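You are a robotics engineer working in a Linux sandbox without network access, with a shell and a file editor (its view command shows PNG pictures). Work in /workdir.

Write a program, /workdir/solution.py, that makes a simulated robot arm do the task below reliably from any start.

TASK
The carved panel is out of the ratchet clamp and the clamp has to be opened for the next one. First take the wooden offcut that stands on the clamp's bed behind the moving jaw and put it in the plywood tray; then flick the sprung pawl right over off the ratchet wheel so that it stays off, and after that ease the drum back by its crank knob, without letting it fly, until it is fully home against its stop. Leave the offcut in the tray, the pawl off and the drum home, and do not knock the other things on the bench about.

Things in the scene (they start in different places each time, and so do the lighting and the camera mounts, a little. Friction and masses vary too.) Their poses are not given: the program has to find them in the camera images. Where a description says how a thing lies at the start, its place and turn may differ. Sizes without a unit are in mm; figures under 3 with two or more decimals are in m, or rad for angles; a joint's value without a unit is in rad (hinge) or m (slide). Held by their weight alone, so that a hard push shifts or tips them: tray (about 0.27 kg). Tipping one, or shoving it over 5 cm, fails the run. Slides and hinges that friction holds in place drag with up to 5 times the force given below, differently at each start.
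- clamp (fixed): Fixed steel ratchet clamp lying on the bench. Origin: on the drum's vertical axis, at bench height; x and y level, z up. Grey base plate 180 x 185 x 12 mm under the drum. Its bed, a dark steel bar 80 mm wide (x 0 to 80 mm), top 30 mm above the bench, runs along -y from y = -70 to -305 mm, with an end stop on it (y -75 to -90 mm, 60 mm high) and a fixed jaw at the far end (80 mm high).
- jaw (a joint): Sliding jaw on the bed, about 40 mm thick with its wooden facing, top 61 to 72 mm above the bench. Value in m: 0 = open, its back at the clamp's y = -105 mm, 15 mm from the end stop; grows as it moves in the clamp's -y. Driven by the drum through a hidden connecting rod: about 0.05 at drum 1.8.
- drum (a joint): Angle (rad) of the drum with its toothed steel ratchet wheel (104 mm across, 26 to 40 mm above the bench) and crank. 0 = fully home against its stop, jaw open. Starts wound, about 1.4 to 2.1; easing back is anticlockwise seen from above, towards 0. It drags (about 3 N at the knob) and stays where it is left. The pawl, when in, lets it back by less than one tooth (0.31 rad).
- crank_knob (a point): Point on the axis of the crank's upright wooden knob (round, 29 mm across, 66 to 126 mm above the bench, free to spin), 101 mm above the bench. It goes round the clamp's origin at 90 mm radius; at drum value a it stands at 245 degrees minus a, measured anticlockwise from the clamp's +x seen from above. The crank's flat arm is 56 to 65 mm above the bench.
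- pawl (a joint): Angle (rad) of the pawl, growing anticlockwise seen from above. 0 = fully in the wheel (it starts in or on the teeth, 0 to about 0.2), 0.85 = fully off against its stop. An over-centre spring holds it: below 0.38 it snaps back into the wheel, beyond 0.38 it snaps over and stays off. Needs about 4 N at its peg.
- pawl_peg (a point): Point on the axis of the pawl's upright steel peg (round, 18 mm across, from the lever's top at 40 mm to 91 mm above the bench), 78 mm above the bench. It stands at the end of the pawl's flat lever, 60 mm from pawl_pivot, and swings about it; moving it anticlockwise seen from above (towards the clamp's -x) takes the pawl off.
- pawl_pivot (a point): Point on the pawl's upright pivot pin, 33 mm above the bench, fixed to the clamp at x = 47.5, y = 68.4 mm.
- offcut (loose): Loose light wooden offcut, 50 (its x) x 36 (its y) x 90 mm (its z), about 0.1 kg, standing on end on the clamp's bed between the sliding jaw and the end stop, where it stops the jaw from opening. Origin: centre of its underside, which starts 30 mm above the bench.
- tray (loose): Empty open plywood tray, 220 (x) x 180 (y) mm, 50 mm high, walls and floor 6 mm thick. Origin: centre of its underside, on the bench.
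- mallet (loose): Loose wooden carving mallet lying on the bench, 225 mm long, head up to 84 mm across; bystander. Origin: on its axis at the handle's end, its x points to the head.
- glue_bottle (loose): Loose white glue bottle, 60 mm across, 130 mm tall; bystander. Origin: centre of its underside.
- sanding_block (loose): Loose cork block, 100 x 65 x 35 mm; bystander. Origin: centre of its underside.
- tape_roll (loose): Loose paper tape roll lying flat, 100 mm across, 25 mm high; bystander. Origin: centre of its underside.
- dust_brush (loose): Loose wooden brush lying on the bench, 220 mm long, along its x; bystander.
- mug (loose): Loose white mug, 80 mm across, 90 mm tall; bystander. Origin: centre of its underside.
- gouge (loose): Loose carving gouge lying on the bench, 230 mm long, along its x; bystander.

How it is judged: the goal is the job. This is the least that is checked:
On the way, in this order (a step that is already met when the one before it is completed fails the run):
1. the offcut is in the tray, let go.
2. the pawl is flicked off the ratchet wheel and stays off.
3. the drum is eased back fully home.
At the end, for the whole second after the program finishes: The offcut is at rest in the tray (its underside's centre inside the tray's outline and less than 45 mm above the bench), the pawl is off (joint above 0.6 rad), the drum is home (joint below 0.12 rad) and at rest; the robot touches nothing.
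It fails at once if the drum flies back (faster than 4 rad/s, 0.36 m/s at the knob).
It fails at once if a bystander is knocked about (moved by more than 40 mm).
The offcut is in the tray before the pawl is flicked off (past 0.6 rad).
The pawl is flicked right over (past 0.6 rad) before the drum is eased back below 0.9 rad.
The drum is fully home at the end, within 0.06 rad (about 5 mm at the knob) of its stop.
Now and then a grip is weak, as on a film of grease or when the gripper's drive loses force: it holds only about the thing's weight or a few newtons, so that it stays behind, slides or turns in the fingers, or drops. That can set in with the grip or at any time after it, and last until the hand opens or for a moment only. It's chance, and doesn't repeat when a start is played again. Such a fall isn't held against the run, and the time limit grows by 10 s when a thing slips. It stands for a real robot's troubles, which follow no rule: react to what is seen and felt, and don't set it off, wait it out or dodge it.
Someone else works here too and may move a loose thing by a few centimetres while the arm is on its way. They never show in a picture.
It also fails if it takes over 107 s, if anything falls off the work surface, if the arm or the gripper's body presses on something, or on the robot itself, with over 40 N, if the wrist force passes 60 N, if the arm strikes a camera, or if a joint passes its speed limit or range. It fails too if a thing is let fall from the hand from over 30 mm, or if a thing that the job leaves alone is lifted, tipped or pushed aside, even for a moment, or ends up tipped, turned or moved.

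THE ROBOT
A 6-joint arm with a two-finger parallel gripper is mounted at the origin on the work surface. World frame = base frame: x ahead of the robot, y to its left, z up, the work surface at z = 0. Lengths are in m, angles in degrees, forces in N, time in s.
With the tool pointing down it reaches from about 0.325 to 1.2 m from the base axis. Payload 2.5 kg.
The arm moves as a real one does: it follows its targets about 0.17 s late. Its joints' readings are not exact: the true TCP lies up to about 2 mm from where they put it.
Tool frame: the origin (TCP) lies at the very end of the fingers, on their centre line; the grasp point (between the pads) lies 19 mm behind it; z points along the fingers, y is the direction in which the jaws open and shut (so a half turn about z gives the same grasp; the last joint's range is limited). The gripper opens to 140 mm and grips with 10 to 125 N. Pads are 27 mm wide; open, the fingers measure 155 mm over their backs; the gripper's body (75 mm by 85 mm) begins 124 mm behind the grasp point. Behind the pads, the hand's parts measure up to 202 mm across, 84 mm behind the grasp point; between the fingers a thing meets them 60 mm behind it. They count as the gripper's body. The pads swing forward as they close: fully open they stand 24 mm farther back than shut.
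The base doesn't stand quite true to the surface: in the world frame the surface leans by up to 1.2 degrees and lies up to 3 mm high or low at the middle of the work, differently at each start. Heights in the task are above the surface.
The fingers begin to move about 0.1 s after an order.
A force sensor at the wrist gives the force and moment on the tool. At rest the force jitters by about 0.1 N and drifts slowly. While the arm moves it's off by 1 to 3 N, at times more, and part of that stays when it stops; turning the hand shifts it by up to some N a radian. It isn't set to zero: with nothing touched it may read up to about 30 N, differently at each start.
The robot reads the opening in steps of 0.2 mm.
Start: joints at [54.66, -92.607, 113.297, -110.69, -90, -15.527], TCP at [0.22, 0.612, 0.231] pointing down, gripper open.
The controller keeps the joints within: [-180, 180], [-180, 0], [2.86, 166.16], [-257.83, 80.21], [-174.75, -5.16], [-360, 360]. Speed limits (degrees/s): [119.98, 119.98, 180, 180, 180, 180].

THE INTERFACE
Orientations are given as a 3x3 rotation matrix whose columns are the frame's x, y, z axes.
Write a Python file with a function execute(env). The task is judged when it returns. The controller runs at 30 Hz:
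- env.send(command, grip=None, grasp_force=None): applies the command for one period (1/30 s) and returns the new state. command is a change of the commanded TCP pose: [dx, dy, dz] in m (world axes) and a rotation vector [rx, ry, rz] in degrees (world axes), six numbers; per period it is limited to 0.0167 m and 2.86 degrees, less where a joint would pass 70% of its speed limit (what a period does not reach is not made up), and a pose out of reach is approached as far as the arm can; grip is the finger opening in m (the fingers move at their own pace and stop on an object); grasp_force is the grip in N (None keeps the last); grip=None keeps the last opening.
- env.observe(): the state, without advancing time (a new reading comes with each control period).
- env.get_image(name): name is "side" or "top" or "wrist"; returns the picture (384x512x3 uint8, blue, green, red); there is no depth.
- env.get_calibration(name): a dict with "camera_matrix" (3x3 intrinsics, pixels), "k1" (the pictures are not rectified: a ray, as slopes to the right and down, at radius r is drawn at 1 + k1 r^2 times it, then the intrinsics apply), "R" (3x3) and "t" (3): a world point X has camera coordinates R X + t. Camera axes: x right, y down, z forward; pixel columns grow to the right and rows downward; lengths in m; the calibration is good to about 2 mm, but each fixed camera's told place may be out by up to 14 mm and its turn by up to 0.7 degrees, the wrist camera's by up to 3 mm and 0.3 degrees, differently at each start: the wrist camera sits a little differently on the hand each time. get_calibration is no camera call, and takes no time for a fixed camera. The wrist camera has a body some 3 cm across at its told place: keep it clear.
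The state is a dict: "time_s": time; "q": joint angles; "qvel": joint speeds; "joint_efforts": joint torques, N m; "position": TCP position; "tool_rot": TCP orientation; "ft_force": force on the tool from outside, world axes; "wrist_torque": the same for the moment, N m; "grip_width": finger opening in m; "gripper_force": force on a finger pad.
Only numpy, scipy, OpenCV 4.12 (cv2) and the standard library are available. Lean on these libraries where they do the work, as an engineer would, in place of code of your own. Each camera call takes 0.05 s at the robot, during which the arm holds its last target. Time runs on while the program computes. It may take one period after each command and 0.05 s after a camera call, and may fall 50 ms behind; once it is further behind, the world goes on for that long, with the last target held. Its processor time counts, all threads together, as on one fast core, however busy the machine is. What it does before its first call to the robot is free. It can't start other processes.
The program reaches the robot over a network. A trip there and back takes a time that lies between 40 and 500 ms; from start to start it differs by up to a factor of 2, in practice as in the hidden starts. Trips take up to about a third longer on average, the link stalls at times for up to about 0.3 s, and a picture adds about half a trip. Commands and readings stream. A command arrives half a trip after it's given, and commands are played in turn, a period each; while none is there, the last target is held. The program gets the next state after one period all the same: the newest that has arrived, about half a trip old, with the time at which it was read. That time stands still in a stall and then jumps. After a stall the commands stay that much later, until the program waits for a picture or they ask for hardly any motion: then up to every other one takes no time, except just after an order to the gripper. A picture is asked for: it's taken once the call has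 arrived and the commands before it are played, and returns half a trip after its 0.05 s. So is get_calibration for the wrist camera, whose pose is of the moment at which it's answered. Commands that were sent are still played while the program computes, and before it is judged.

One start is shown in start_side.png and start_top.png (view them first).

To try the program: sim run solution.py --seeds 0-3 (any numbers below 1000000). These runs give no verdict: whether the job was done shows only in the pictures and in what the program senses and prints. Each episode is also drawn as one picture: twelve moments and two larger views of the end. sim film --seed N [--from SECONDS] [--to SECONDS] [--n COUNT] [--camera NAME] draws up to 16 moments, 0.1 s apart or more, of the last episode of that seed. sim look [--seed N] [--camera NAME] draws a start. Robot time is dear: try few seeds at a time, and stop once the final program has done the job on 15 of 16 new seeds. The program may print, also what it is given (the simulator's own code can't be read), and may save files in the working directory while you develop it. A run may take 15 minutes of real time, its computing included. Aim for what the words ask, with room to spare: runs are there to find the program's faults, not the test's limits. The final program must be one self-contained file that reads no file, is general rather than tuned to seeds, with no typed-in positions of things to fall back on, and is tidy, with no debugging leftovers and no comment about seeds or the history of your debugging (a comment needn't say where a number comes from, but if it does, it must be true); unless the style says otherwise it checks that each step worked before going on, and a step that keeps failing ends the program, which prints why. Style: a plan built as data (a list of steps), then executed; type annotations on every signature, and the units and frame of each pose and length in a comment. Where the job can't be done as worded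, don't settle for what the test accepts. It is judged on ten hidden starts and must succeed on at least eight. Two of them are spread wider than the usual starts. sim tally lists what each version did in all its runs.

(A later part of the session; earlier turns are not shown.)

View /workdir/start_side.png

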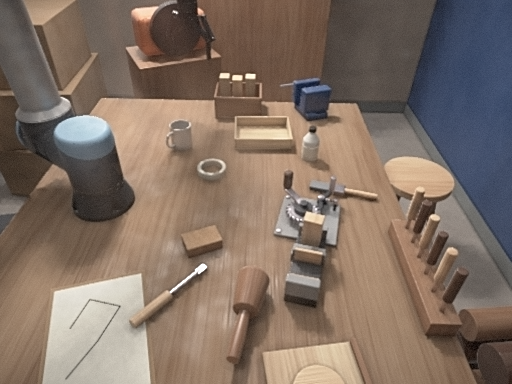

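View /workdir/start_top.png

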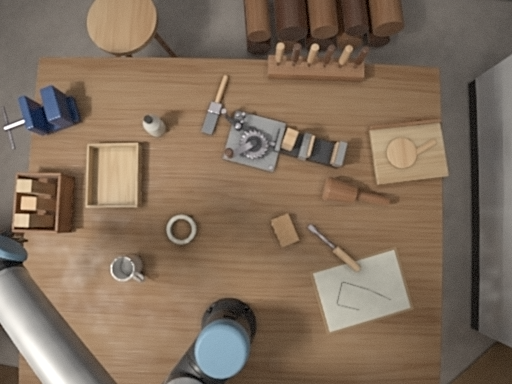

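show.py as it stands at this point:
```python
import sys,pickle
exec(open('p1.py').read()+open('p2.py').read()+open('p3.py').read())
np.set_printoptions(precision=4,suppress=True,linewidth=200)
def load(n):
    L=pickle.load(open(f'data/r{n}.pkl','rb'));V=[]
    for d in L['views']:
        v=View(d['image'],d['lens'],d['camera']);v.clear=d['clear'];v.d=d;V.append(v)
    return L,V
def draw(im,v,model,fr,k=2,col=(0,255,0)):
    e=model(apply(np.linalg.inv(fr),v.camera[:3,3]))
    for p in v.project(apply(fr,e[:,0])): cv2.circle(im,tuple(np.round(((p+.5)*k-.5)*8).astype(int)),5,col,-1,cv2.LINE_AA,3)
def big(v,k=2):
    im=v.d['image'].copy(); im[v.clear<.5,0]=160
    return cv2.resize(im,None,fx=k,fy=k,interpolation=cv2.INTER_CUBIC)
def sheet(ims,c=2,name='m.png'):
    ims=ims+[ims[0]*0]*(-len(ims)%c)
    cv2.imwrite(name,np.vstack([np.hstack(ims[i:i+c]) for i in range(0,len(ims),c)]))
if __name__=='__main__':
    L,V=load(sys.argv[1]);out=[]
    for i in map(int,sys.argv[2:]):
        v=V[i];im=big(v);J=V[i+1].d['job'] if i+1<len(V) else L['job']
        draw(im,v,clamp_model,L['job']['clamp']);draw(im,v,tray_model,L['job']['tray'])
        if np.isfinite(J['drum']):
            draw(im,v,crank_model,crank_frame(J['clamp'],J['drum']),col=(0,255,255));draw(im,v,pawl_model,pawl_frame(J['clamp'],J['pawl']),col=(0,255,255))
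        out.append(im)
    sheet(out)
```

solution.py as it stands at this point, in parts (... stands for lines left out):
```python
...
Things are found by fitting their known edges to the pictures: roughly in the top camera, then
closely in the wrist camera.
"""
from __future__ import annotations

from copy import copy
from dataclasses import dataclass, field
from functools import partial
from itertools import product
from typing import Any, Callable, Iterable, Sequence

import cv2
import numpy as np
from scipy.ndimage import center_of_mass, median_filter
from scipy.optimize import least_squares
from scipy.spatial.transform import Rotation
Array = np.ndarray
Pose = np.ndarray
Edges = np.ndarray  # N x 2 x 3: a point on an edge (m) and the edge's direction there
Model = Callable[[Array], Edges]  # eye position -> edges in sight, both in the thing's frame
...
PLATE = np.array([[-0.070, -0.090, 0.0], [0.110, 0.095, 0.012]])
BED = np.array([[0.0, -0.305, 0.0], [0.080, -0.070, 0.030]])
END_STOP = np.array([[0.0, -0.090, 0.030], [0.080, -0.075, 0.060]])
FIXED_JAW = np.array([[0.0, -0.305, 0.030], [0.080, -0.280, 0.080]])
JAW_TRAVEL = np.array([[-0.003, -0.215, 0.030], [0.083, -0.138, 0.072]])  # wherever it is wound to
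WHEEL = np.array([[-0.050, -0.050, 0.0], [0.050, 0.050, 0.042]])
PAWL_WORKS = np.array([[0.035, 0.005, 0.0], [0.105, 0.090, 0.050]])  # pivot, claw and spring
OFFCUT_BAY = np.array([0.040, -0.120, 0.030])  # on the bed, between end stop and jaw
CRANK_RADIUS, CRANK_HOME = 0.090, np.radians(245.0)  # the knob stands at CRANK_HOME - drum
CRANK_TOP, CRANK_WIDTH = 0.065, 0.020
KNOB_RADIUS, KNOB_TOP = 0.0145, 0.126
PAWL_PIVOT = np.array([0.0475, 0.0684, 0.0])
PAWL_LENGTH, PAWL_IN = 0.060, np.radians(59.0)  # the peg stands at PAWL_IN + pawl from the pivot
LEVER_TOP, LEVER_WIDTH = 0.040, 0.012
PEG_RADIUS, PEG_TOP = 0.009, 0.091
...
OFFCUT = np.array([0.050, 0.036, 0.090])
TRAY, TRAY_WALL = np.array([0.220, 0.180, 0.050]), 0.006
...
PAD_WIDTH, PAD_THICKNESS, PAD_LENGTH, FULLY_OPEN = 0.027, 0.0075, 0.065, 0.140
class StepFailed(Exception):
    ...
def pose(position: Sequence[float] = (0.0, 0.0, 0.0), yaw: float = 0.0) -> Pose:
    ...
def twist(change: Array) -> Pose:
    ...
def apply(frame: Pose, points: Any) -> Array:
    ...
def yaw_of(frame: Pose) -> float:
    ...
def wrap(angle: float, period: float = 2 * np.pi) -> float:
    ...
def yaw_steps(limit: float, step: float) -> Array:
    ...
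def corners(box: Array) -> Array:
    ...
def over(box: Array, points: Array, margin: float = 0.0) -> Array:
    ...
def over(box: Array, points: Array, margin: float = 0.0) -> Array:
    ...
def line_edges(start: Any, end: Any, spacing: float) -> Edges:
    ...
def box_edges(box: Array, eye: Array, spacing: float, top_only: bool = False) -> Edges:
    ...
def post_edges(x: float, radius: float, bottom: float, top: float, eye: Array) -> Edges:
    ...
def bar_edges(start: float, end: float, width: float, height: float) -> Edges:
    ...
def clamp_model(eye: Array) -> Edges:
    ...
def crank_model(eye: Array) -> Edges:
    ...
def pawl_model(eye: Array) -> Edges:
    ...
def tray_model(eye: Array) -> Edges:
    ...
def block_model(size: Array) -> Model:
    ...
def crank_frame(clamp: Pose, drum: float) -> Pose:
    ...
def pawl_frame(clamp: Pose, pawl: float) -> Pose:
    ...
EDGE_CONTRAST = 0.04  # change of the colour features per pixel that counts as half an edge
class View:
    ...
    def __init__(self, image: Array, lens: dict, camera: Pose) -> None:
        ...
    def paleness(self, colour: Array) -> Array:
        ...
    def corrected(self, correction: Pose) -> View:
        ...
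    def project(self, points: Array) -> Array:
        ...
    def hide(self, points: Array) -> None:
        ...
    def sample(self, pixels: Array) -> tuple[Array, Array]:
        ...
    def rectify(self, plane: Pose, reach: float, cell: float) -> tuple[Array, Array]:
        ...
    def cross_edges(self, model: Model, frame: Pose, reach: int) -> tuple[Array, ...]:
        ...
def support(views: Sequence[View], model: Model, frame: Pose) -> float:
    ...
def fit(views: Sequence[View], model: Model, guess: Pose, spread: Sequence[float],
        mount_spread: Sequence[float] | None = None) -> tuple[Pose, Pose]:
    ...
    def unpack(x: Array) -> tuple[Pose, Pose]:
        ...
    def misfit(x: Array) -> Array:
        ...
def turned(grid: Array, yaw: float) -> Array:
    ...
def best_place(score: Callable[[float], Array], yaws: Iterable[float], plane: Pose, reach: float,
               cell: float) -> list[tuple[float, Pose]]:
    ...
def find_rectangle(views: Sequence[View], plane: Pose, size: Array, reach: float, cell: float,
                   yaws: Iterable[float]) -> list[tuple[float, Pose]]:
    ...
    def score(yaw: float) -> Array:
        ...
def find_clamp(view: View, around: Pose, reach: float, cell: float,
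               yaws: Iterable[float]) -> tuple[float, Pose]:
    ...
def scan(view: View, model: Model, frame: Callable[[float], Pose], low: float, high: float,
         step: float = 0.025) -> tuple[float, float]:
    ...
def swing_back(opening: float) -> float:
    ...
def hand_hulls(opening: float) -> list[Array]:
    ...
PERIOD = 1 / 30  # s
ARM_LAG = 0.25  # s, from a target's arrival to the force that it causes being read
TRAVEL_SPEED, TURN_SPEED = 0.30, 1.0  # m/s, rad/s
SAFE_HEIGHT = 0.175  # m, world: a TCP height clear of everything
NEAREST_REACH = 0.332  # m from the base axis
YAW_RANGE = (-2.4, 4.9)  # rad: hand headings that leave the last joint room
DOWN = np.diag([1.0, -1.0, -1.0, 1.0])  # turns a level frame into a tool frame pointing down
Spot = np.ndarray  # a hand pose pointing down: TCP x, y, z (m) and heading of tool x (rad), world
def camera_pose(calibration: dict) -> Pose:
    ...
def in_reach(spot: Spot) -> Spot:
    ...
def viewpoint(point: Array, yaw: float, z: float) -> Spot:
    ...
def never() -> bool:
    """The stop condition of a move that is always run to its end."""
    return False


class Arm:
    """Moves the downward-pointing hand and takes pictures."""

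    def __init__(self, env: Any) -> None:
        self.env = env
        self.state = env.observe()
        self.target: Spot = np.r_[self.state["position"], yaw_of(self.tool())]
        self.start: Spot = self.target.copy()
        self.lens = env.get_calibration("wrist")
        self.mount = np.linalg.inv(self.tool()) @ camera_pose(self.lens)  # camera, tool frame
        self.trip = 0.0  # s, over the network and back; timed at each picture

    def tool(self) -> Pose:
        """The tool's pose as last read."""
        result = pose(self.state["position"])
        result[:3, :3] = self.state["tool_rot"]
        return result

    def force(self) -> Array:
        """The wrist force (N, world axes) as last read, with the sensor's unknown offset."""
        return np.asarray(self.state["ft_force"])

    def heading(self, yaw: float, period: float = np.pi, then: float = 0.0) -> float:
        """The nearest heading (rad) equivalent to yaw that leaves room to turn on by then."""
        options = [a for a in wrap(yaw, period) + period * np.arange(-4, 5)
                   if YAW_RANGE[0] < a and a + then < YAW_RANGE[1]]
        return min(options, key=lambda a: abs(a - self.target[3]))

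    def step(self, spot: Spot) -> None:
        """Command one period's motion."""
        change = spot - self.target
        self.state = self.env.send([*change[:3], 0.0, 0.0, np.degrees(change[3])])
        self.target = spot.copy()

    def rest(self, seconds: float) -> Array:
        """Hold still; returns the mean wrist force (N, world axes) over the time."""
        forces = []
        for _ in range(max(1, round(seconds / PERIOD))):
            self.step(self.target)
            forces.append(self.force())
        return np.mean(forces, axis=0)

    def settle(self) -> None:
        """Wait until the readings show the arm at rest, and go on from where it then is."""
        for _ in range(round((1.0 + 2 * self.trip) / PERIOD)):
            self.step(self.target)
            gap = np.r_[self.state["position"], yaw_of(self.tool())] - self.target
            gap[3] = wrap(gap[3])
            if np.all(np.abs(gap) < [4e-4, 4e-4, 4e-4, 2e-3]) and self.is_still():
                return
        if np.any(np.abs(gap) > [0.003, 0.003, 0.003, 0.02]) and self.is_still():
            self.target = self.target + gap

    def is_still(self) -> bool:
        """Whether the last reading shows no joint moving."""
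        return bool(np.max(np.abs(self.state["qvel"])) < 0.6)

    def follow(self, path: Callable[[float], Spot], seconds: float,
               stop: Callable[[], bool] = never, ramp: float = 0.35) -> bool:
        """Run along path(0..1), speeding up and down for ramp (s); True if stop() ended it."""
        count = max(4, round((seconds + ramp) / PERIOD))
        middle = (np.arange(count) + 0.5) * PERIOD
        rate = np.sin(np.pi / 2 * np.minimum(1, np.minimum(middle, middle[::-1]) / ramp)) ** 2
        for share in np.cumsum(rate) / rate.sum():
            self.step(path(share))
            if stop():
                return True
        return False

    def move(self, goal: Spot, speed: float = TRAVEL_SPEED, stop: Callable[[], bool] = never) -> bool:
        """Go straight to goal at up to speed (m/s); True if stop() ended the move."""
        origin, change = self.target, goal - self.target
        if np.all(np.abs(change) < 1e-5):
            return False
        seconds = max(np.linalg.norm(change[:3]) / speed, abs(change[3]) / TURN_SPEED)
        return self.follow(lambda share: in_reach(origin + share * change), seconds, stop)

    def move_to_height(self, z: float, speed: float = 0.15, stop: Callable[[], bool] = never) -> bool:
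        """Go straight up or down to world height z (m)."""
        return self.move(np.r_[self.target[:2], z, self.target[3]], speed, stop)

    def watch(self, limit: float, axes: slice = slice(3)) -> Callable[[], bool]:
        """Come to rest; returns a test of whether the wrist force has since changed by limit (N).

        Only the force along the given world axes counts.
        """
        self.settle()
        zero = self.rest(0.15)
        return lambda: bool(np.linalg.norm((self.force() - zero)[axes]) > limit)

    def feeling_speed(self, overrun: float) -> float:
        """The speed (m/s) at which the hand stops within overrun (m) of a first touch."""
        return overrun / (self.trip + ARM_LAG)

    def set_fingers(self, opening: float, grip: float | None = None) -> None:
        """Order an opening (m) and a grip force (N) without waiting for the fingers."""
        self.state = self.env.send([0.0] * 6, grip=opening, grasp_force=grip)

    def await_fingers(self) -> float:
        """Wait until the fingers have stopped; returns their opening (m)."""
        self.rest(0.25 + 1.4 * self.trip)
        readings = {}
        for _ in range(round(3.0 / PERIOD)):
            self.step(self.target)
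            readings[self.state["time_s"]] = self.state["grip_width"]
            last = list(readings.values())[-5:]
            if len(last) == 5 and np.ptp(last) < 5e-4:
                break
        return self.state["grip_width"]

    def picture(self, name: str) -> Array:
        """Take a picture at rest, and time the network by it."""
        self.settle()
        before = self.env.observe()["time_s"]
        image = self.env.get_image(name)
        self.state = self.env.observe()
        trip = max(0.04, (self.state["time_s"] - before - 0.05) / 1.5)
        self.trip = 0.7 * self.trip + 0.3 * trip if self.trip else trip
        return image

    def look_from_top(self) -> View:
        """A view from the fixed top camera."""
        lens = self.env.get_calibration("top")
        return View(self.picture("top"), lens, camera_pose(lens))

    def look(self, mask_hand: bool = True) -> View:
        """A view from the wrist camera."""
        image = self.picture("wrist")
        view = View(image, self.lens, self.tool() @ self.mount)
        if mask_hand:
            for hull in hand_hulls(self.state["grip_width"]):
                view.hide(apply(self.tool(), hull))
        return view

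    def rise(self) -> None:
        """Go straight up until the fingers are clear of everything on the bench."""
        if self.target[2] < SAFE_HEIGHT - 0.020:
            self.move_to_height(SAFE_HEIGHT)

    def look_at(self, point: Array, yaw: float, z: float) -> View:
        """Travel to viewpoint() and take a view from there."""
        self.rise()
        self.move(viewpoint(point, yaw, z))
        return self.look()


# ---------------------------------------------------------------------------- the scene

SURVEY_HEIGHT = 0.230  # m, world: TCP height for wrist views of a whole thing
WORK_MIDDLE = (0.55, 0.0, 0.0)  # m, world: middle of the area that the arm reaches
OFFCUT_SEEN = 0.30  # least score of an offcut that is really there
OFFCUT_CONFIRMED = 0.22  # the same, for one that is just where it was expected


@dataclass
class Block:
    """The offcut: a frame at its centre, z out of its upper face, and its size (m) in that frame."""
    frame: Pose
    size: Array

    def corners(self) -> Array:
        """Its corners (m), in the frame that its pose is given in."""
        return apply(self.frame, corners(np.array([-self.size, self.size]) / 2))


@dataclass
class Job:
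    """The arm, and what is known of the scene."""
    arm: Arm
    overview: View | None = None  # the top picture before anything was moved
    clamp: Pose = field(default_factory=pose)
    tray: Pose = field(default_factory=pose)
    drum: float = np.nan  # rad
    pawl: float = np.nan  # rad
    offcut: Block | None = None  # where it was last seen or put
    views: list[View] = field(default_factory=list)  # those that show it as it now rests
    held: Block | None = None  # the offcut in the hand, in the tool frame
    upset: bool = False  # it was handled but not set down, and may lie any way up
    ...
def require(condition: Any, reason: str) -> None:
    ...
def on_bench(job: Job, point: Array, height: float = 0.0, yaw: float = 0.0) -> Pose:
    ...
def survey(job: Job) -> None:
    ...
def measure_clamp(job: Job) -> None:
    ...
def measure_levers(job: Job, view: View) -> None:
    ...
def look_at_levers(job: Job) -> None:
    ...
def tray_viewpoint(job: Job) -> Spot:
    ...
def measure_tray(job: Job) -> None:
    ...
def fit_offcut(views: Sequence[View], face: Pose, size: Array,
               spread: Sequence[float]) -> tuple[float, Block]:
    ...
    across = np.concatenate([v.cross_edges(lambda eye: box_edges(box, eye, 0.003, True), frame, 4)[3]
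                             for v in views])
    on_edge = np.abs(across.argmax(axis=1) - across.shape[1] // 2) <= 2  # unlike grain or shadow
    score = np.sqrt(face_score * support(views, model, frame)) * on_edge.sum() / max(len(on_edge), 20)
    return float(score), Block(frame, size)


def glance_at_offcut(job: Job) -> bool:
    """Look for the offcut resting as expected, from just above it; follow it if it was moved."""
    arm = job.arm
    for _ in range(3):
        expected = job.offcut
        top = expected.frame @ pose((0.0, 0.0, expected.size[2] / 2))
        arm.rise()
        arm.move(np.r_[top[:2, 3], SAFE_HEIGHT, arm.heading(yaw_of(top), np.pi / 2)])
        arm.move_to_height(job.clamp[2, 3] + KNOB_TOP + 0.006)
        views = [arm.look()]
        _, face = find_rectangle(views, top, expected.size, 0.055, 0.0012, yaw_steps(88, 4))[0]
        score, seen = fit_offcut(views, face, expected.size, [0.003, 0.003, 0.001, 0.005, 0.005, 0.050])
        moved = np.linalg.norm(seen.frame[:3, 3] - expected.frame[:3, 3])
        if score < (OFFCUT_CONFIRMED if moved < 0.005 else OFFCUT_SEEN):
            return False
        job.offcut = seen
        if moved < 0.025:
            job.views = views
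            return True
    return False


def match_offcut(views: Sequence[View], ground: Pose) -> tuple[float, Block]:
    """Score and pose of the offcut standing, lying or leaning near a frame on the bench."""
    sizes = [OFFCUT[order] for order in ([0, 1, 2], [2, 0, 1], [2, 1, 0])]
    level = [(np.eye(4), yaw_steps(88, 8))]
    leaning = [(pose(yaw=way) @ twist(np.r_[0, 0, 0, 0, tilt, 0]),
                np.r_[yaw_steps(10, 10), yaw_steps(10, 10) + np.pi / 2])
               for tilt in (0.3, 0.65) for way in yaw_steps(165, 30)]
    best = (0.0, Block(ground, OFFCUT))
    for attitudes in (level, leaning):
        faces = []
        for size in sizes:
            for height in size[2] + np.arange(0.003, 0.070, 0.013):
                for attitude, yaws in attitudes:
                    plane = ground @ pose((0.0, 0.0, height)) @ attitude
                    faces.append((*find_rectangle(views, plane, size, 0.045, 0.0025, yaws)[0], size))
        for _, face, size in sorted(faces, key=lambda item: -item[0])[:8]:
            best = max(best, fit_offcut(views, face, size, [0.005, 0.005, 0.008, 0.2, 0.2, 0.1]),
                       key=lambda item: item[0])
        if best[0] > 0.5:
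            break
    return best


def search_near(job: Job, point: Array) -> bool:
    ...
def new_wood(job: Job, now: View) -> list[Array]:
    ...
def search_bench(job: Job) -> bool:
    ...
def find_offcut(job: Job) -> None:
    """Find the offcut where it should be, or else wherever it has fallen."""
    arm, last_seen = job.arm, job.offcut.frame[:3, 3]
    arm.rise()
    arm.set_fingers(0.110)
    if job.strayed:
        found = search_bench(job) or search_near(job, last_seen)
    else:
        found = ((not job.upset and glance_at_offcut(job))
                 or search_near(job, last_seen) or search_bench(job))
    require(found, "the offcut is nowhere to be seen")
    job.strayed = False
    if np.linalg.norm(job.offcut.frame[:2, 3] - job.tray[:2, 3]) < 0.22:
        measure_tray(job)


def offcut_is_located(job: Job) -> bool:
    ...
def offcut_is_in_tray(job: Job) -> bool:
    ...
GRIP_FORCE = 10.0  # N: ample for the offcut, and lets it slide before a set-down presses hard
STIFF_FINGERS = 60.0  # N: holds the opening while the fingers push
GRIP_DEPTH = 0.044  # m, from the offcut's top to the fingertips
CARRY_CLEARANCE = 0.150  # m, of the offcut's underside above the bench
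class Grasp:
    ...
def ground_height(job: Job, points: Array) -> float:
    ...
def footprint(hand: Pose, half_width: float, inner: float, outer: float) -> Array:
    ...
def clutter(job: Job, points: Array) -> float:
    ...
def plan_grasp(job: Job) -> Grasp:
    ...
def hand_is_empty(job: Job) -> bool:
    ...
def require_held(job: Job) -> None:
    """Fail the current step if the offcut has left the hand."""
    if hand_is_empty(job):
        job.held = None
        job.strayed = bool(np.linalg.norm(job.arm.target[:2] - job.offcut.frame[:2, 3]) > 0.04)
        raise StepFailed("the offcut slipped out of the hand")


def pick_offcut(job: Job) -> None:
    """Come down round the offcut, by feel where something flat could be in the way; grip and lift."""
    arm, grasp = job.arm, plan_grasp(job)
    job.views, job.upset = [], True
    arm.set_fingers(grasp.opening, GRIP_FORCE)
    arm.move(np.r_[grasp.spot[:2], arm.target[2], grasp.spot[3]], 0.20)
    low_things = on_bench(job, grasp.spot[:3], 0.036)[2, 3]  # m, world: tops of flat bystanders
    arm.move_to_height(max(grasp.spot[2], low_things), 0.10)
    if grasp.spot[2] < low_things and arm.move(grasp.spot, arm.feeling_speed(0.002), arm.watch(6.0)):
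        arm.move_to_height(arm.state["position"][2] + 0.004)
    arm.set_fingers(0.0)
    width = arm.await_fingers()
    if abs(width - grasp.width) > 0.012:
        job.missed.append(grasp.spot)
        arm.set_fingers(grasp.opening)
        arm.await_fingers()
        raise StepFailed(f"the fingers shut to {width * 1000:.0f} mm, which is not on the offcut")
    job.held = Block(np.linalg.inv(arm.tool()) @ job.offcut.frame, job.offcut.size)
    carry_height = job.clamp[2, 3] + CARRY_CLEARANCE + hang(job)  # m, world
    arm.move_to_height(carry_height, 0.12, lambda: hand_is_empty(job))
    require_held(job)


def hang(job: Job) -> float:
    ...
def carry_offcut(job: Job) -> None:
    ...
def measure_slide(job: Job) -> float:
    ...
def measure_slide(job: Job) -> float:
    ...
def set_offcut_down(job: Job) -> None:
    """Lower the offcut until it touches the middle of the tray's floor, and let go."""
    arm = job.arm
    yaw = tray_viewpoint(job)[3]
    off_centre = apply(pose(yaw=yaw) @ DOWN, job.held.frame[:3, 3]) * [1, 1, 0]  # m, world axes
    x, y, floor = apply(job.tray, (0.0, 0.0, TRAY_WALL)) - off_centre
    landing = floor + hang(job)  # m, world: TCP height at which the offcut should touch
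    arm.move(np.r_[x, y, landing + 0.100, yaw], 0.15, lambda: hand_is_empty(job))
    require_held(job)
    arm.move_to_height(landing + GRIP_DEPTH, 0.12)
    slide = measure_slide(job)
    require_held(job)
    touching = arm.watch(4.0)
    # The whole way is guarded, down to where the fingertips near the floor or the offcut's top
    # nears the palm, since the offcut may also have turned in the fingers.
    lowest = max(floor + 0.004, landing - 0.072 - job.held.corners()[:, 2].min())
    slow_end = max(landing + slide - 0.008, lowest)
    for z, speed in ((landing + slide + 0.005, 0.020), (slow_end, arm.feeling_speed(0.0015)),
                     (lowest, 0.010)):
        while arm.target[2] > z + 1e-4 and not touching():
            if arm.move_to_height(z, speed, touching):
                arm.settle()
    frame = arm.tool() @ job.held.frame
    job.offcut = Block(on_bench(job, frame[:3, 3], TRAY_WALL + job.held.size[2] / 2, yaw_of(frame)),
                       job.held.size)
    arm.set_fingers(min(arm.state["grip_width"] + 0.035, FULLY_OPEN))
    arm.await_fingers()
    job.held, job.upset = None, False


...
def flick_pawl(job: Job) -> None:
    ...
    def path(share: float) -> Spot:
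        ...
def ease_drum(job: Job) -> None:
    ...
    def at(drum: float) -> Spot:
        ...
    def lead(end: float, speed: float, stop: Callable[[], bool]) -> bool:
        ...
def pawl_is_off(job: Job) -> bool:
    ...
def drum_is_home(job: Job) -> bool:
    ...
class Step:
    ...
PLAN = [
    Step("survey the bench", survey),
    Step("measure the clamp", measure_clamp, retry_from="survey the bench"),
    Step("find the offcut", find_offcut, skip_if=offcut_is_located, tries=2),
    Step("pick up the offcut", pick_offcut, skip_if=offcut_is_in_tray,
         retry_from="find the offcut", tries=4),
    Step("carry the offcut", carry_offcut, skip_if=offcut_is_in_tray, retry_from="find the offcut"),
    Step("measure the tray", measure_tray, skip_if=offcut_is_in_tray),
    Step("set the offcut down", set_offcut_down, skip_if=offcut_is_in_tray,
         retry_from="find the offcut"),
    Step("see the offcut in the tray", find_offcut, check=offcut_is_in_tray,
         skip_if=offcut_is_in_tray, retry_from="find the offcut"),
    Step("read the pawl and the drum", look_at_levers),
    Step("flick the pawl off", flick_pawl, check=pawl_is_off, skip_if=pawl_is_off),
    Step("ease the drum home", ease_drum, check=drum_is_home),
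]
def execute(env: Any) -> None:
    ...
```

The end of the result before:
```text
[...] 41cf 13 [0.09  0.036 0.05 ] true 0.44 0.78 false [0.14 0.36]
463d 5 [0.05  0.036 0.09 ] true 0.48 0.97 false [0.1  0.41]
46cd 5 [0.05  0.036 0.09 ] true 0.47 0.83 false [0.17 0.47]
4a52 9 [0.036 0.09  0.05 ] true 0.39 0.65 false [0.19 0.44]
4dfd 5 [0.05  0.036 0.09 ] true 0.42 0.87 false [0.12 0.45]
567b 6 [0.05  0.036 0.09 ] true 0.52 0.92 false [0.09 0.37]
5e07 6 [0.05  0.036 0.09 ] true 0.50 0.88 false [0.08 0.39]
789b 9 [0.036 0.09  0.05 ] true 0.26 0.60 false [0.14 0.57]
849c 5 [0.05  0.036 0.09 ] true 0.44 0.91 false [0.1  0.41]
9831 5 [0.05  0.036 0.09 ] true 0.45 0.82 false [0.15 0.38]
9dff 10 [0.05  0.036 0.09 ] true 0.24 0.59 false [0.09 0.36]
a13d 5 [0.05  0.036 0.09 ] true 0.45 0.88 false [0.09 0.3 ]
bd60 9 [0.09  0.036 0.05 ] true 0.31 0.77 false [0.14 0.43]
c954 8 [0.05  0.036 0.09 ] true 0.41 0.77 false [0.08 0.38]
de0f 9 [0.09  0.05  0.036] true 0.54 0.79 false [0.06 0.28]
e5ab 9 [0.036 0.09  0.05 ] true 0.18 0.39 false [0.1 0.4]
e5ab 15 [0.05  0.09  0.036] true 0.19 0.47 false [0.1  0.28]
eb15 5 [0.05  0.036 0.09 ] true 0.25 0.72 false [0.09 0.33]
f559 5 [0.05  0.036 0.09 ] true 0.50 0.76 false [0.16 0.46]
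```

```bash
cd /workdir; python3 - <<'E'
def rep(s,a,b):
    assert s.count(a)==1,a
    return s.replace(a,b)
def between(s,a,b,new):
    i=s.index(a);j=s.index(b,i);return s[:i]+new+s[j:]
s=open('p1.py').read()
s=rep(s,"from functools","from enum import Enum, auto\nfrom functools")
open('p1.py','w').write(s)
s=open('p3.py').read()
s=rep(s,"OFFCUT_CONFIRMED = 0.22  # the same, for one that is just where it was expected","OFFCUT_CONFIRMED = 0.15  # the same, at the very place where it was set down")
s=rep(s,'''@dataclass
class Job:''','''class Handling(Enum):
    """What last happened to the offcut, which says where to look for it."""
    UNTOUCHED = auto()
    FUMBLED = auto()  # missed or lost near where it was; it may lie any way up
    DROPPED = auto()  # lost on the way
    SET_DOWN = auto()


@dataclass
class Job:''')
s=between(s,"    upset: bool","    missed:","    handling: Handling = Handling.UNTOUCHED\n")
s=between(s,"def glance_at_offcut","def match_offcut",'''def glance_at_offcut(job: Job, reach: float, turn: float, least_score: float) -> bool:
    """Look from just above for the offcut as expected, within reach (m) and turn (degrees)."""
    arm, expected = job.arm, job.offcut
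    top = expected.frame @ pose((0.0, 0.0, expected.size[2] / 2))
    arm.rise()
    arm.move(np.r_[top[:2, 3], SAFE_HEIGHT, arm.heading(yaw_of(top), np.pi / 2)])
    arm.move_to_height(job.clamp[2, 3] + KNOB_TOP + 0.006)
    views = [arm.look()]
    _, face = find_rectangle(views, top, expected.size, reach, 0.0012, yaw_steps(turn, 2))[0]
    score, seen = fit_offcut(views, face, expected.size, [0.003, 0.003, 0.001, 0.005, 0.005, 0.050])
    print('glance', score, seen.frame[:3, 3] - expected.frame[:3, 3], wrap(yaw_of(seen.frame) - yaw_of(top))) #DBG
    if score >= least_score:
        job.offcut, job.views = seen, views
    return score >= least_score


''')
s=between(s,"    if job.strayed:","    if np.linalg.norm(job.offcut.frame[:2, 3] - job.tray",'''    on_bed = partial(glance_at_offcut, job, 0.055, 88, OFFCUT_SEEN)
    as_put = partial(glance_at_offcut, job, 0.005, 6, OFFCUT_CONFIRMED)
    nearby, anywhere = partial(search_near, job, last_seen), partial(search_bench, job)
    searches = {Handling.UNTOUCHED: (on_bed, nearby, anywhere), Handling.FUMBLED: (nearby, anywhere),
                Handling.DROPPED: (anywhere, nearby), Handling.SET_DOWN: (as_put, nearby, anywhere)}
    require(any(search() for search in searches[job.handling]), "the offcut is nowhere to be seen")
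''')
s=rep(s,'''        job.strayed = bool(np.linalg.norm(job.arm.target[:2] - job.offcut.frame[:2, 3]) > 0.04)
''','''        if np.linalg.norm(job.arm.target[:2] - job.offcut.frame[:2, 3]) > 0.04:
            job.handling = Handling.DROPPED
''')
s=rep(s,"job.views, job.upset = [], True","job.views, job.handling = [], Handling.FUMBLED  # until it is set down")
s=rep(s,"job.held, job.upset = None, False","job.held, job.handling = None, Handling.SET_DOWN")
assert 'upset' not in s and 'strayed' not in s
open('p3.py','w').write(s)
E
cat p1.py p2.py p3.py | grep -v '#DBG' > solution.py; sim run solution.py --seeds 1000 | grep -v "done:";  sim run solution.py --seeds 2000-2003 | grep -v "done:"
```

```text
seed 1000: ran (57.36 s, 1.06 s of it while the program computed)
  peaks (forces smoothed over 0.04 s; joint_speed as a share of its limit): {'wrist_N': 27.29, 'joint_speed': 0.38}; upsets: ['tray was moved 30 mm at 1.9 s']
  printed:
    Finished: offcut seen at (1, 0) mm from the tray's middle, pawl at 0.85 rad, drum at 0.00 rad.
seed 1000 drawn, picture: /workdir/pics/film_32_1000.png
1 run
seed 2000: ran (57.07 s, 1.08 s of it while the program computed)
  peaks (forces smoothed over 0.04 s; joint_speed as a share of its limit): {'wrist_N': 24.99, 'joint_speed': 0.45}; upsets: ['tray was moved 18 mm at 1.9 s']
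  printed:
    Finished: offcut seen at (1, -1) mm from the tray's middle, pawl at 0.83 rad, drum at -0.03 rad.
seed 2001: ran (57.33 s, 1.08 s of it while the program computed)
  peaks (forces smoothed over 0.04 s; joint_speed as a share of its limit): {'wrist_N': 26.28, 'joint_speed': 0.31}
  printed:
    Finished: offcut seen at (0, -0) mm from the tray's middle, pawl at 0.86 rad, drum at -0.01 rad.
seed 2002: ran (55.95 s, 1.06 s of it while the program computed)
  peaks (forces smoothed over 0.04 s; joint_speed as a share of its limit): {'wrist_N': 27.66, 'joint_speed': 0.32}
  printed:
    Finished: offcut seen at (0, 1) mm from the tray's middle, pawl at 0.85 rad, drum at -0.00 rad.
seed 2003: ran (59.39 s, 1.11 s of it while the program computed)
  peaks (forces smoothed over 0.04 s; joint_speed as a share of its limit): {'wrist_N': 26.09, 'joint_speed': 0.33}
  printed:
    Finished: offcut seen at (1, 1) mm from the tray's middle, pawl at 0.85 rad, drum at 0.00 rad.
seed 2000 drawn, picture: /workdir/pics/film_36_2000.png
seed 2001 drawn, picture: /workdir/pics/film_36_2001.png
seed 2002 drawn, picture: /workdir/pics/film_36_2002.png
seed 2003 drawn, picture: /workdir/pics/film_36_2003.png
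4 run
```

```bash
cd /workdir; sim run solution.py --seeds 2004-2009 | grep -v "done:\|printed\|drawn"
```

```text
seed 2004: ran (59.93 s, 1.13 s of it while the program computed)
  peaks (forces smoothed over 0.04 s; joint_speed as a share of its limit): {'wrist_N': 25.96, 'joint_speed': 0.32}; upsets: ['tray was moved 35 mm at 14.8 s']
    Finished: offcut seen at (2, 1) mm from the tray's middle, pawl at 0.84 rad, drum at -0.02 rad.
seed 2005: ran (59.2 s, 1.11 s of it while the program computed)
  peaks (forces smoothed over 0.04 s; joint_speed as a share of its limit): {'wrist_N': 43.07, 'joint_speed': 0.41}; upsets: ['tray was moved 27 mm at 16.4 s']
    Finished: offcut seen at (-17, 22) mm from the tray's middle, pawl at 0.84 rad, drum at -0.00 rad.
seed 2006: ran (59.54 s, 1.12 s of it while the program computed)
  peaks (forces smoothed over 0.04 s; joint_speed as a share of its limit): {'wrist_N': 24.87, 'joint_speed': 0.44}; upsets: ['tray was moved 24 mm at 2.1 s']
    Finished: offcut seen at (1, 1) mm from the tray's middle, pawl at 0.84 rad, drum at -0.01 rad.
seed 2007: ran (57.89 s, 1.18 s of it while the program computed)
  peaks (forces smoothed over 0.04 s; joint_speed as a share of its limit): {'wrist_N': 20.02, 'joint_speed': 0.35}; upsets: ['tray was moved 34 mm at 15.3 s']
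    Finished: offcut seen at (1, 1) mm from the tray's middle, pawl at 0.85 rad, drum at -0.01 rad.
seed 2008: ran (57.73 s, 1.03 s of it while the program computed)
  peaks (forces smoothed over 0.04 s; joint_speed as a share of its limit): {'wrist_N': 32.63, 'joint_speed': 0.39}
    Finished: offcut seen at (-0, 2) mm from the tray's middle, pawl at 0.84 rad, drum at -0.02 rad.
seed 2009: ran (57.11 s, 1.08 s of it while the program computed)
  peaks (forces smoothed over 0.04 s; joint_speed as a share of its limit): {'wrist_N': 26.11, 'joint_speed': 0.3}; upsets: ['tray was moved 31 mm at 14.0 s']
    Finished: offcut seen at (1, 1) mm from the tray's middle, pawl at 0.83 rad, drum at -0.03 rad.
6 run
```

```bash
cd /workdir; cat p1.py p2.py p3.py hooks.py > dev.py; sim run dev.py --seeds 2005 | grep "seed\|peaks\|slide\|placed\|drum \|fail"; n=$(ls -t data | head -1 | cut -c2-5); python3 -c "
from show import *
L,V=load('$n');S=np.array(L['states']);F=S[:,4:7]-S[0,4:7];m=np.linalg.norm(F,axis=1);i=m.argmax()
for k in range(i-36,i+15,3):print(S[k,[0,1,2,3,8,9,10,11]],F[k])
print([round(m[(S[:,0]>a)&(S[:,0]<=a+4)].max(),1) for a in range(0,56,4)])"
```

```text
seed 2005: ran (57.26 s, 1.07 s of it while the program computed)
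  peaks (forces smoothed over 0.04 s; joint_speed as a share of its limit): {'wrist_N': 29.31, 'joint_speed': 0.41}; upsets: ['tray was moved 27 mm at 16.3 s']
    slide 0.7468579411506653 -0.0006000000000000001
    placed -0.0035912124693188788 -0.004381081081081081 True
    drum False True -0.044291553133514405 0.10806051992967218
     55.8 s  done: ease the drum home
    Finished: offcut seen at (-18, 22) mm from the tray's middle, pawl at 0.84 rad, drum at -0.00 rad.
seed 2005 drawn, picture: /workdir/pics/film_43_2005.png
[51.2083  0.5972 -0.1138  0.0812  4.8659  0.5983 -0.1144  0.0813] [-9.0547  3.5364  8.471 ]
[51.3083  0.5974 -0.1139  0.0812  4.8662  0.5986 -0.1145  0.0813] [-8.9159  3.6693  8.4698]
[51.4083  0.5976 -0.114   0.0811  4.8663  0.5989 -0.1146  0.0813] [-8.7428  3.9817  8.5968]
[51.5083  0.5979 -0.1142  0.0812  4.8669  0.5991 -0.1147  0.0813] [-8.9301  3.6915  8.7795]
[51.6083  0.5982 -0.1143  0.0812  4.8672  0.5994 -0.1148  0.0813] [-9.0501  3.5271  8.8834]
[51.7083  0.5984 -0.1143  0.0811  4.8674  0.5996 -0.1149  0.0813] [-9.1017  3.4505  8.6177]
[51.8083  0.5987 -0.1145  0.0812  4.8677  0.5999 -0.115   0.0813] [-9.1608  3.6015  8.6926]
[51.9083  0.5989 -0.1146  0.0811  4.8677  0.6002 -0.1151  0.0813] [-9.0647  3.4444  8.558 ]
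[52.0083  0.5992 -0.1147  0.0811  5.8997  0.6004 -0.1152  0.0813] [-11.0344   4.1403  10.1706]
[52.1083  0.5993 -0.1147  0.0811  7.297   0.6007 -0.1153  0.0813] [-13.5058   4.9643  12.9671]
[52.2083  0.5994 -0.1148  0.0811  8.6808  0.6008 -0.1154  0.0813] [-16.2724   6.0722  15.5377]
[52.3083  0.5995 -0.1148  0.0811 10.0733  0.6006 -0.1153  0.0813] [-18.813    6.8582  18.1817]
[52.4083  0.5996 -0.1148  0.0811 11.0277  0.5998 -0.115   0.0813] [-20.7829   7.4077  19.972 ]
[52.5083  0.5996 -0.1148  0.0811  9.8969  0.5988 -0.1145  0.0813] [-18.5504   6.722   17.9122]
[52.6083  0.5992 -0.1147  0.0811  5.8621  0.5984 -0.1144  0.0813] [-10.8023   3.8656  10.4163]
[52.7083  0.5988 -0.1145  0.0812  1.6747  0.5983 -0.1144  0.0813] [-2.8342  0.9041  2.8248]
[52.8083  0.5986 -0.1145  0.0813  0.042   0.5983 -0.1144  0.0813] [-0.1292  0.0899  0.201 ]
[np.float64(2.8), np.float64(2.4), np.float64(12.5), np.float64(2.7), np.float64(2.7), np.float64(16.7), np.float64(16.4), np.float64(3.0), np.float64(3.1), np.float64(3.9), np.float64(11.2), np.float64(14.3), np.float64(14.0), np.float64(29.8)]
```

```bash
cd /workdir; sim run solution.py --seeds 2010-2015 | grep -v "done:\|printed"; sim tally
```

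```text
seed 2010: ran (57.37 s, 1.05 s of it while the program computed)
  peaks (forces smoothed over 0.04 s; joint_speed as a share of its limit): {'wrist_N': 24.46, 'joint_speed': 0.39}
    Finished: offcut seen at (2, 1) mm from the tray's middle, pawl at 0.86 rad, drum at -0.01 rad.
seed 2011: ran (61.43 s, 1.12 s of it while the program computed)
  peaks (forces smoothed over 0.04 s; joint_speed as a share of its limit): {'wrist_N': 33.59, 'joint_speed': 0.41}; upsets: ['tray was moved 30 mm at 17.5 s']
    Finished: offcut seen at (-23, 18) mm from the tray's middle, pawl at 0.83 rad, drum at -0.02 rad.
seed 2012: ran (56.9 s, 1.07 s of it while the program computed)
  peaks (forces smoothed over 0.04 s; joint_speed as a share of its limit): {'wrist_N': 30.38, 'joint_speed': 0.44}
    Finished: offcut seen at (1, 1) mm from the tray's middle, pawl at 0.84 rad, drum at -0.01 rad.
seed 2013: ran (58.21 s, 1.12 s of it while the program computed)
  peaks (forces smoothed over 0.04 s; joint_speed as a share of its limit): {'wrist_N': 25.17, 'joint_speed': 0.32}; upsets: ['tray was moved 24 mm at 14.9 s']
    Finished: offcut seen at (-1, 1) mm from the tray's middle, pawl at 0.83 rad, drum at 0.00 rad.
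seed 2014: ran (55.2 s, 1.09 s of it while the program computed)
  peaks (forces smoothed over 0.04 s; joint_speed as a share of its limit): {'wrist_N': 21.53, 'joint_speed': 0.39}; upsets: ['tray was moved 28 mm at 1.8 s']
    Finished: offcut seen at (1, 1) mm from the tray's middle, pawl at 0.85 rad, drum at -0.01 rad.
seed 2015: ran (58.88 s, 1.13 s of it while the program computed)
  peaks (forces smoothed over 0.04 s; joint_speed as a share of its limit): {'wrist_N': 29.75, 'joint_speed': 0.43}; upsets: ['tray was moved 31 mm at 16.5 s']
    Finished: offcut seen at (-12, 28) mm from the tray's middle, pawl at 0.84 rad, drum at -0.01 rad.
seed 2010 drawn, picture: /workdir/pics/film_49_2010.png
seed 2011 drawn, picture: /workdir/pics/film_49_2011.png
seed 2012 drawn, picture: /workdir/pics/film_49_2012.png
seed 2013 drawn, picture: /workdir/pics/film_49_2013.png
seed 2014 drawn, picture: /workdir/pics/film_49_2014.png
seed 2015 drawn, picture: /workdir/pics/film_49_2015.png
6 run
versions 1-1: 1 runs
version 2, dev.py: 1 runs, on seeds 0; peak wrist force 38 N, highest fall 0 mm, largest shift of a thing to be left alone 0 mm
version 3, dev.py: 3 runs, on seeds 0-2; peak wrist force 36 N, highest fall 0 mm, largest shift of a thing to be left alone 0 mm
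version 4, dev.py: 4 runs, on seeds 3-6; peak wrist force 20 N, highest fall 94 mm, largest shift of a thing to be left alone 0 mm
version 5, dev.py: 6 runs, on seeds 7-12; peak wrist force 32 N, highest fall 0 mm, largest shift of a thing to be left alone 0 mm
version 6, dev.py: 5 runs, on seeds 13-17; peak wrist force 29 N, highest fall 86 mm, largest shift of a thing to be left alone 1 mm
version 7, dev.py: 2 runs, on seeds 18-19; peak wrist force 44 N, highest fall 5 mm, largest shift of a thing to be left alone 0 mm
version 8, dev.py: 2 runs, on seeds 19-20; peak wrist force 30 N, highest fall 0 mm, largest shift of a thing to be left alone 0 mm
version 9, dev.py: 2 runs, on seeds 21-22; peak wrist force 33 N, highest fall 0 mm, largest shift of a thing to be left alone 0 mm
version 10, solution.py: 4 runs, on seeds 1000-1003; peak wrist force 31 N, highest fall 0 mm, largest shift of a thing to be left alone 0 mm
version 11, dev.py: 1 runs, on seeds 1000; peak wrist force 20 N, highest fall 0 mm, largest shift of a thing to be left alone 0 mm
version 12, solution.py as it stands: 17 runs, on seeds 1000,2000-2015; peak wrist force 43 N, highest fall 0 mm, largest shift of a thing to be left alone 0 mm
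version 13, dev.py: 1 runs, on seeds 2005; peak wrist force 29 N, highest fall 0 mm, largest shift of a thing to be left alone 0 mm
```

```bash
cd /workdir; python3 -c "
import cv2,glob,numpy as np,os
ims=[]
for s in range(2000,2016):
    f=sorted(glob.glob(f'pics/film_*_{s}.png'),key=os.path.getmtime)[0];im=cv2.imread(f)[675:]
    t=np.hstack([im[:300,130:460],im[60:360,680:1010]]);cv2.putText(t,str(s),(5,290),0,.7,(0,255,255),2);ims.append(t)
ims+=[ims[0]*0]*2
cv2.imwrite('m.png',np.vstack([np.hstack(ims[i:i+3]) for i in range(0,18,3)]))"; grep -n -i "seed\|DBG\|open(\|pickle" solution.py; head -30 solution.py
```

View /workdir/m.png

```text
"""Open a ratchet clamp: offcut into the tray, pawl off, drum eased home.

Lengths are in m, angles in rad and forces in N. A Pose is a 4x4 transform from a thing's own
frame to the world (robot base) frame, unless its comment names another frame.
Things are found by fitting their known edges to the pictures: roughly in the top camera, then
closely in the wrist camera.
"""
from __future__ import annotations

from copy import copy
from dataclasses import dataclass, field
from enum import Enum, auto
from functools import partial
from itertools import product
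from typing import Any, Callable, Iterable, Sequence

import cv2
import numpy as np
from scipy.ndimage import center_of_mass, median_filter
from scipy.optimize import least_squares
from scipy.spatial.transform import Rotation

Array = np.ndarray
Pose = np.ndarray
Edges = np.ndarray  # N x 2 x 3: a point on an edge (m) and the edge's direction there
Model = Callable[[Array], Edges]  # eye position -> edges in sight, both in the thing's frame

# The clamp: m and rad, clamp frame. A box is its lowest and its highest corner.
PLATE = np.array([[-0.070, -0.090, 0.0], [0.110, 0.095, 0.012]])
BED = np.array([[0.0, -0.305, 0.0], [0.080, -0.070, 0.030]])
```

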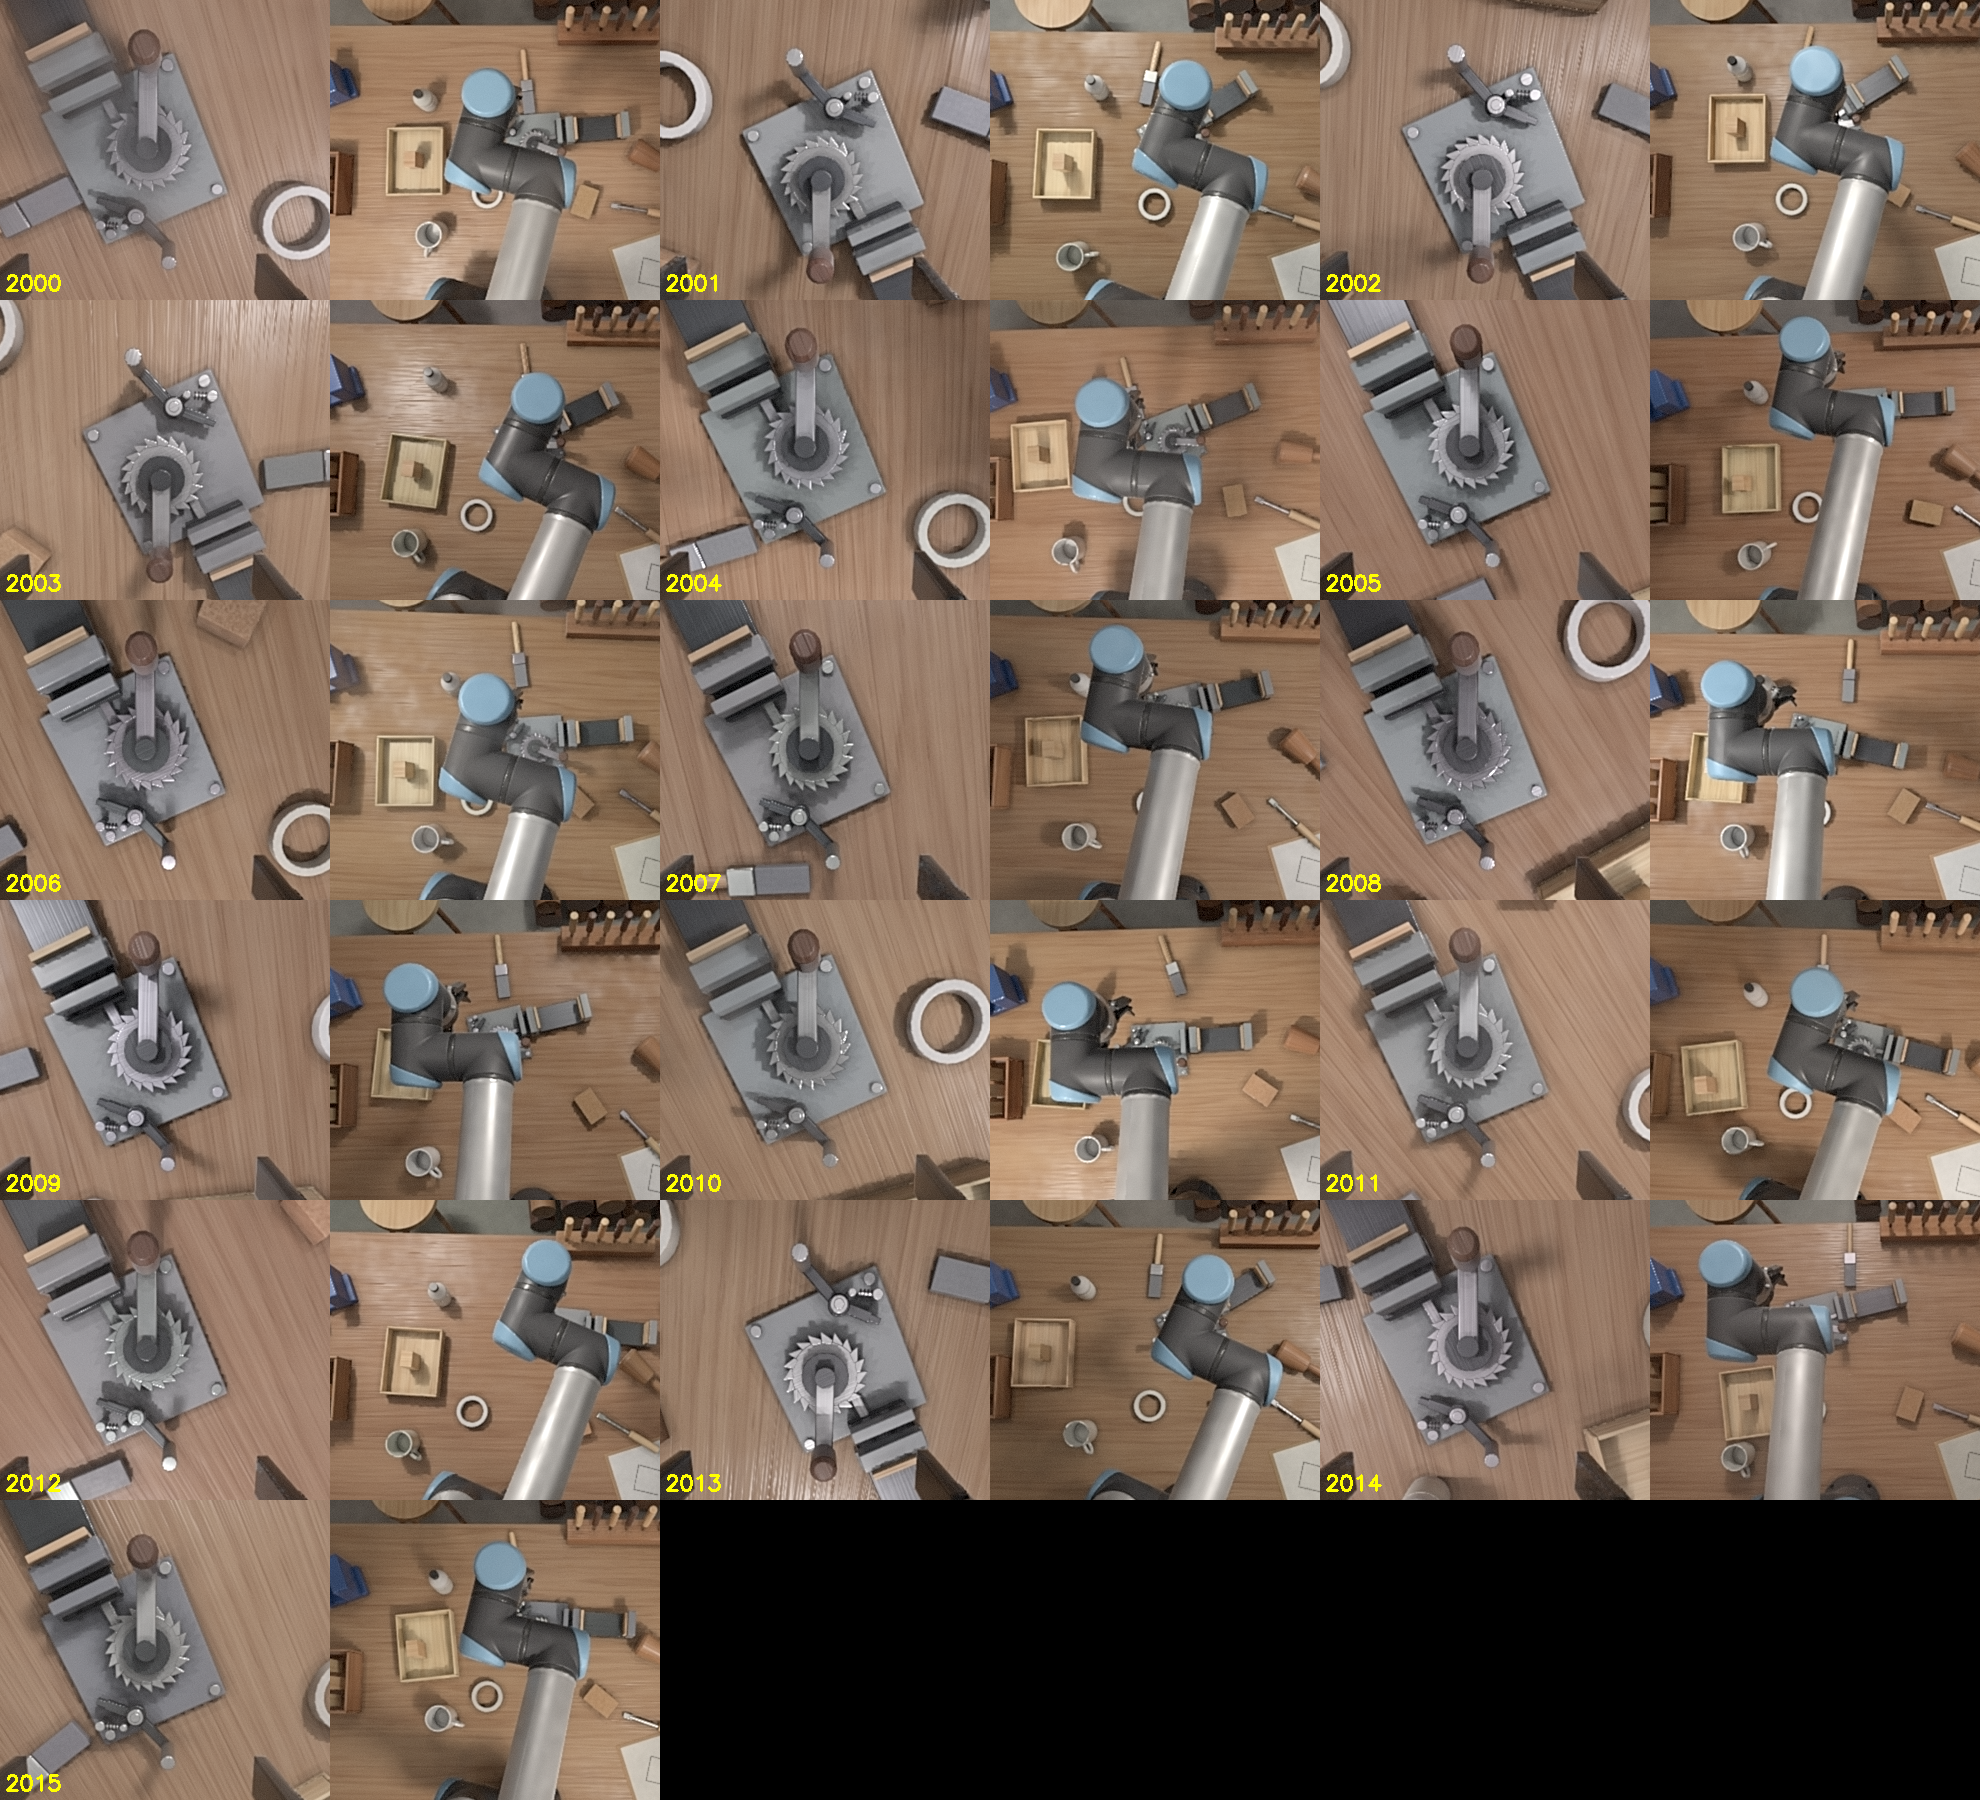

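```bash
cd /workdir; cat > t8.py <<'E'
import pickle,numpy as np,solution as s
def run(n,first,handling,top):
    L=pickle.load(open(f'data/r{n}.pkl','rb'));V=[]
    for d in L['views']:
        v=s.View(d['image'],d['lens'],d['camera']);v.clear=d['clear'];V.append(v)
    it=iter(V[first:])
    class A(s.Arm):
        def __init__(a):a.target=a.start=np.array([.5,.1,.2,1.3]);a.state={'grip_width':0.}
        rise=set_fingers=move=move_to_height=lambda *a,**k:None
        look=lambda a,*x:next(it)
        look_from_top=lambda a:V[top]
    J=L['views'][first]['job'];job=s.Job(A(),V[0],J['clamp'],J['tray'],J['drum'],J['pawl'])
    job.offcut=s.Block(job.clamp@s.pose(s.OFFCUT_BAY+[0,0,.045]),s.OFFCUT);job.handling=s.Handling.FUMBLED
    if handling=='drop':
        try:s.require_held(job)
        except s.StepFailed as e:print(e,job.handling)
    s.find_offcut(job);print(n,job.offcut.size,job.offcut.frame[:3,3].round(3),s.offcut_is_in_tray(job),s.plan_grasp(job))
run('de0f',5,'drop',4);run('2776',5,'drop',4);run('e5ab',5,'drop',4);run('9dff',4,'fumble',0)
E
python3 t8.py; mkdir -p dev && mv p1.py p2.py p3.py hooks.py drop*.py dev.py t?.py show.py meas.py probe.py m*.png cases.pkl data dev/; ls
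```

```text
the offcut slipped out of the hand Handling.DROPPED
de0f [0.09  0.05  0.036] [ 0.443 -0.225  0.015] False Grasp(spot=array([ 4.42650709e-01, -2.24664751e-01,  9.37844202e-04,  2.61710272e+00]), opening=np.float64(0.11018587610166189), width=np.float64(0.05))
the offcut slipped out of the hand Handling.DROPPED
2776 [0.09  0.036 0.05 ] [0.56  0.226 0.037] False Grasp(spot=array([0.56022345, 0.22591445, 0.03491257, 1.25579014]), opening=np.float64(0.08049173522873986), width=np.float64(0.036))
the offcut slipped out of the hand Handling.DROPPED
e5ab [0.09  0.05  0.036] [0.541 0.037 0.07 ] False Grasp(spot=array([0.53973019, 0.06077352, 0.04297424, 1.60438455]), opening=np.float64(0.11107181399456804), width=np.float64(0.05))
9dff [0.05  0.036 0.09 ] [ 0.491 -0.133  0.075] False Grasp(spot=array([ 0.49085102, -0.13300762,  0.07554017,  1.09623539]), opening=np.float64(0.11227355106406696), width=np.float64(0.05))
dev
pics
solution.py
start_side.png
start_top.png
```

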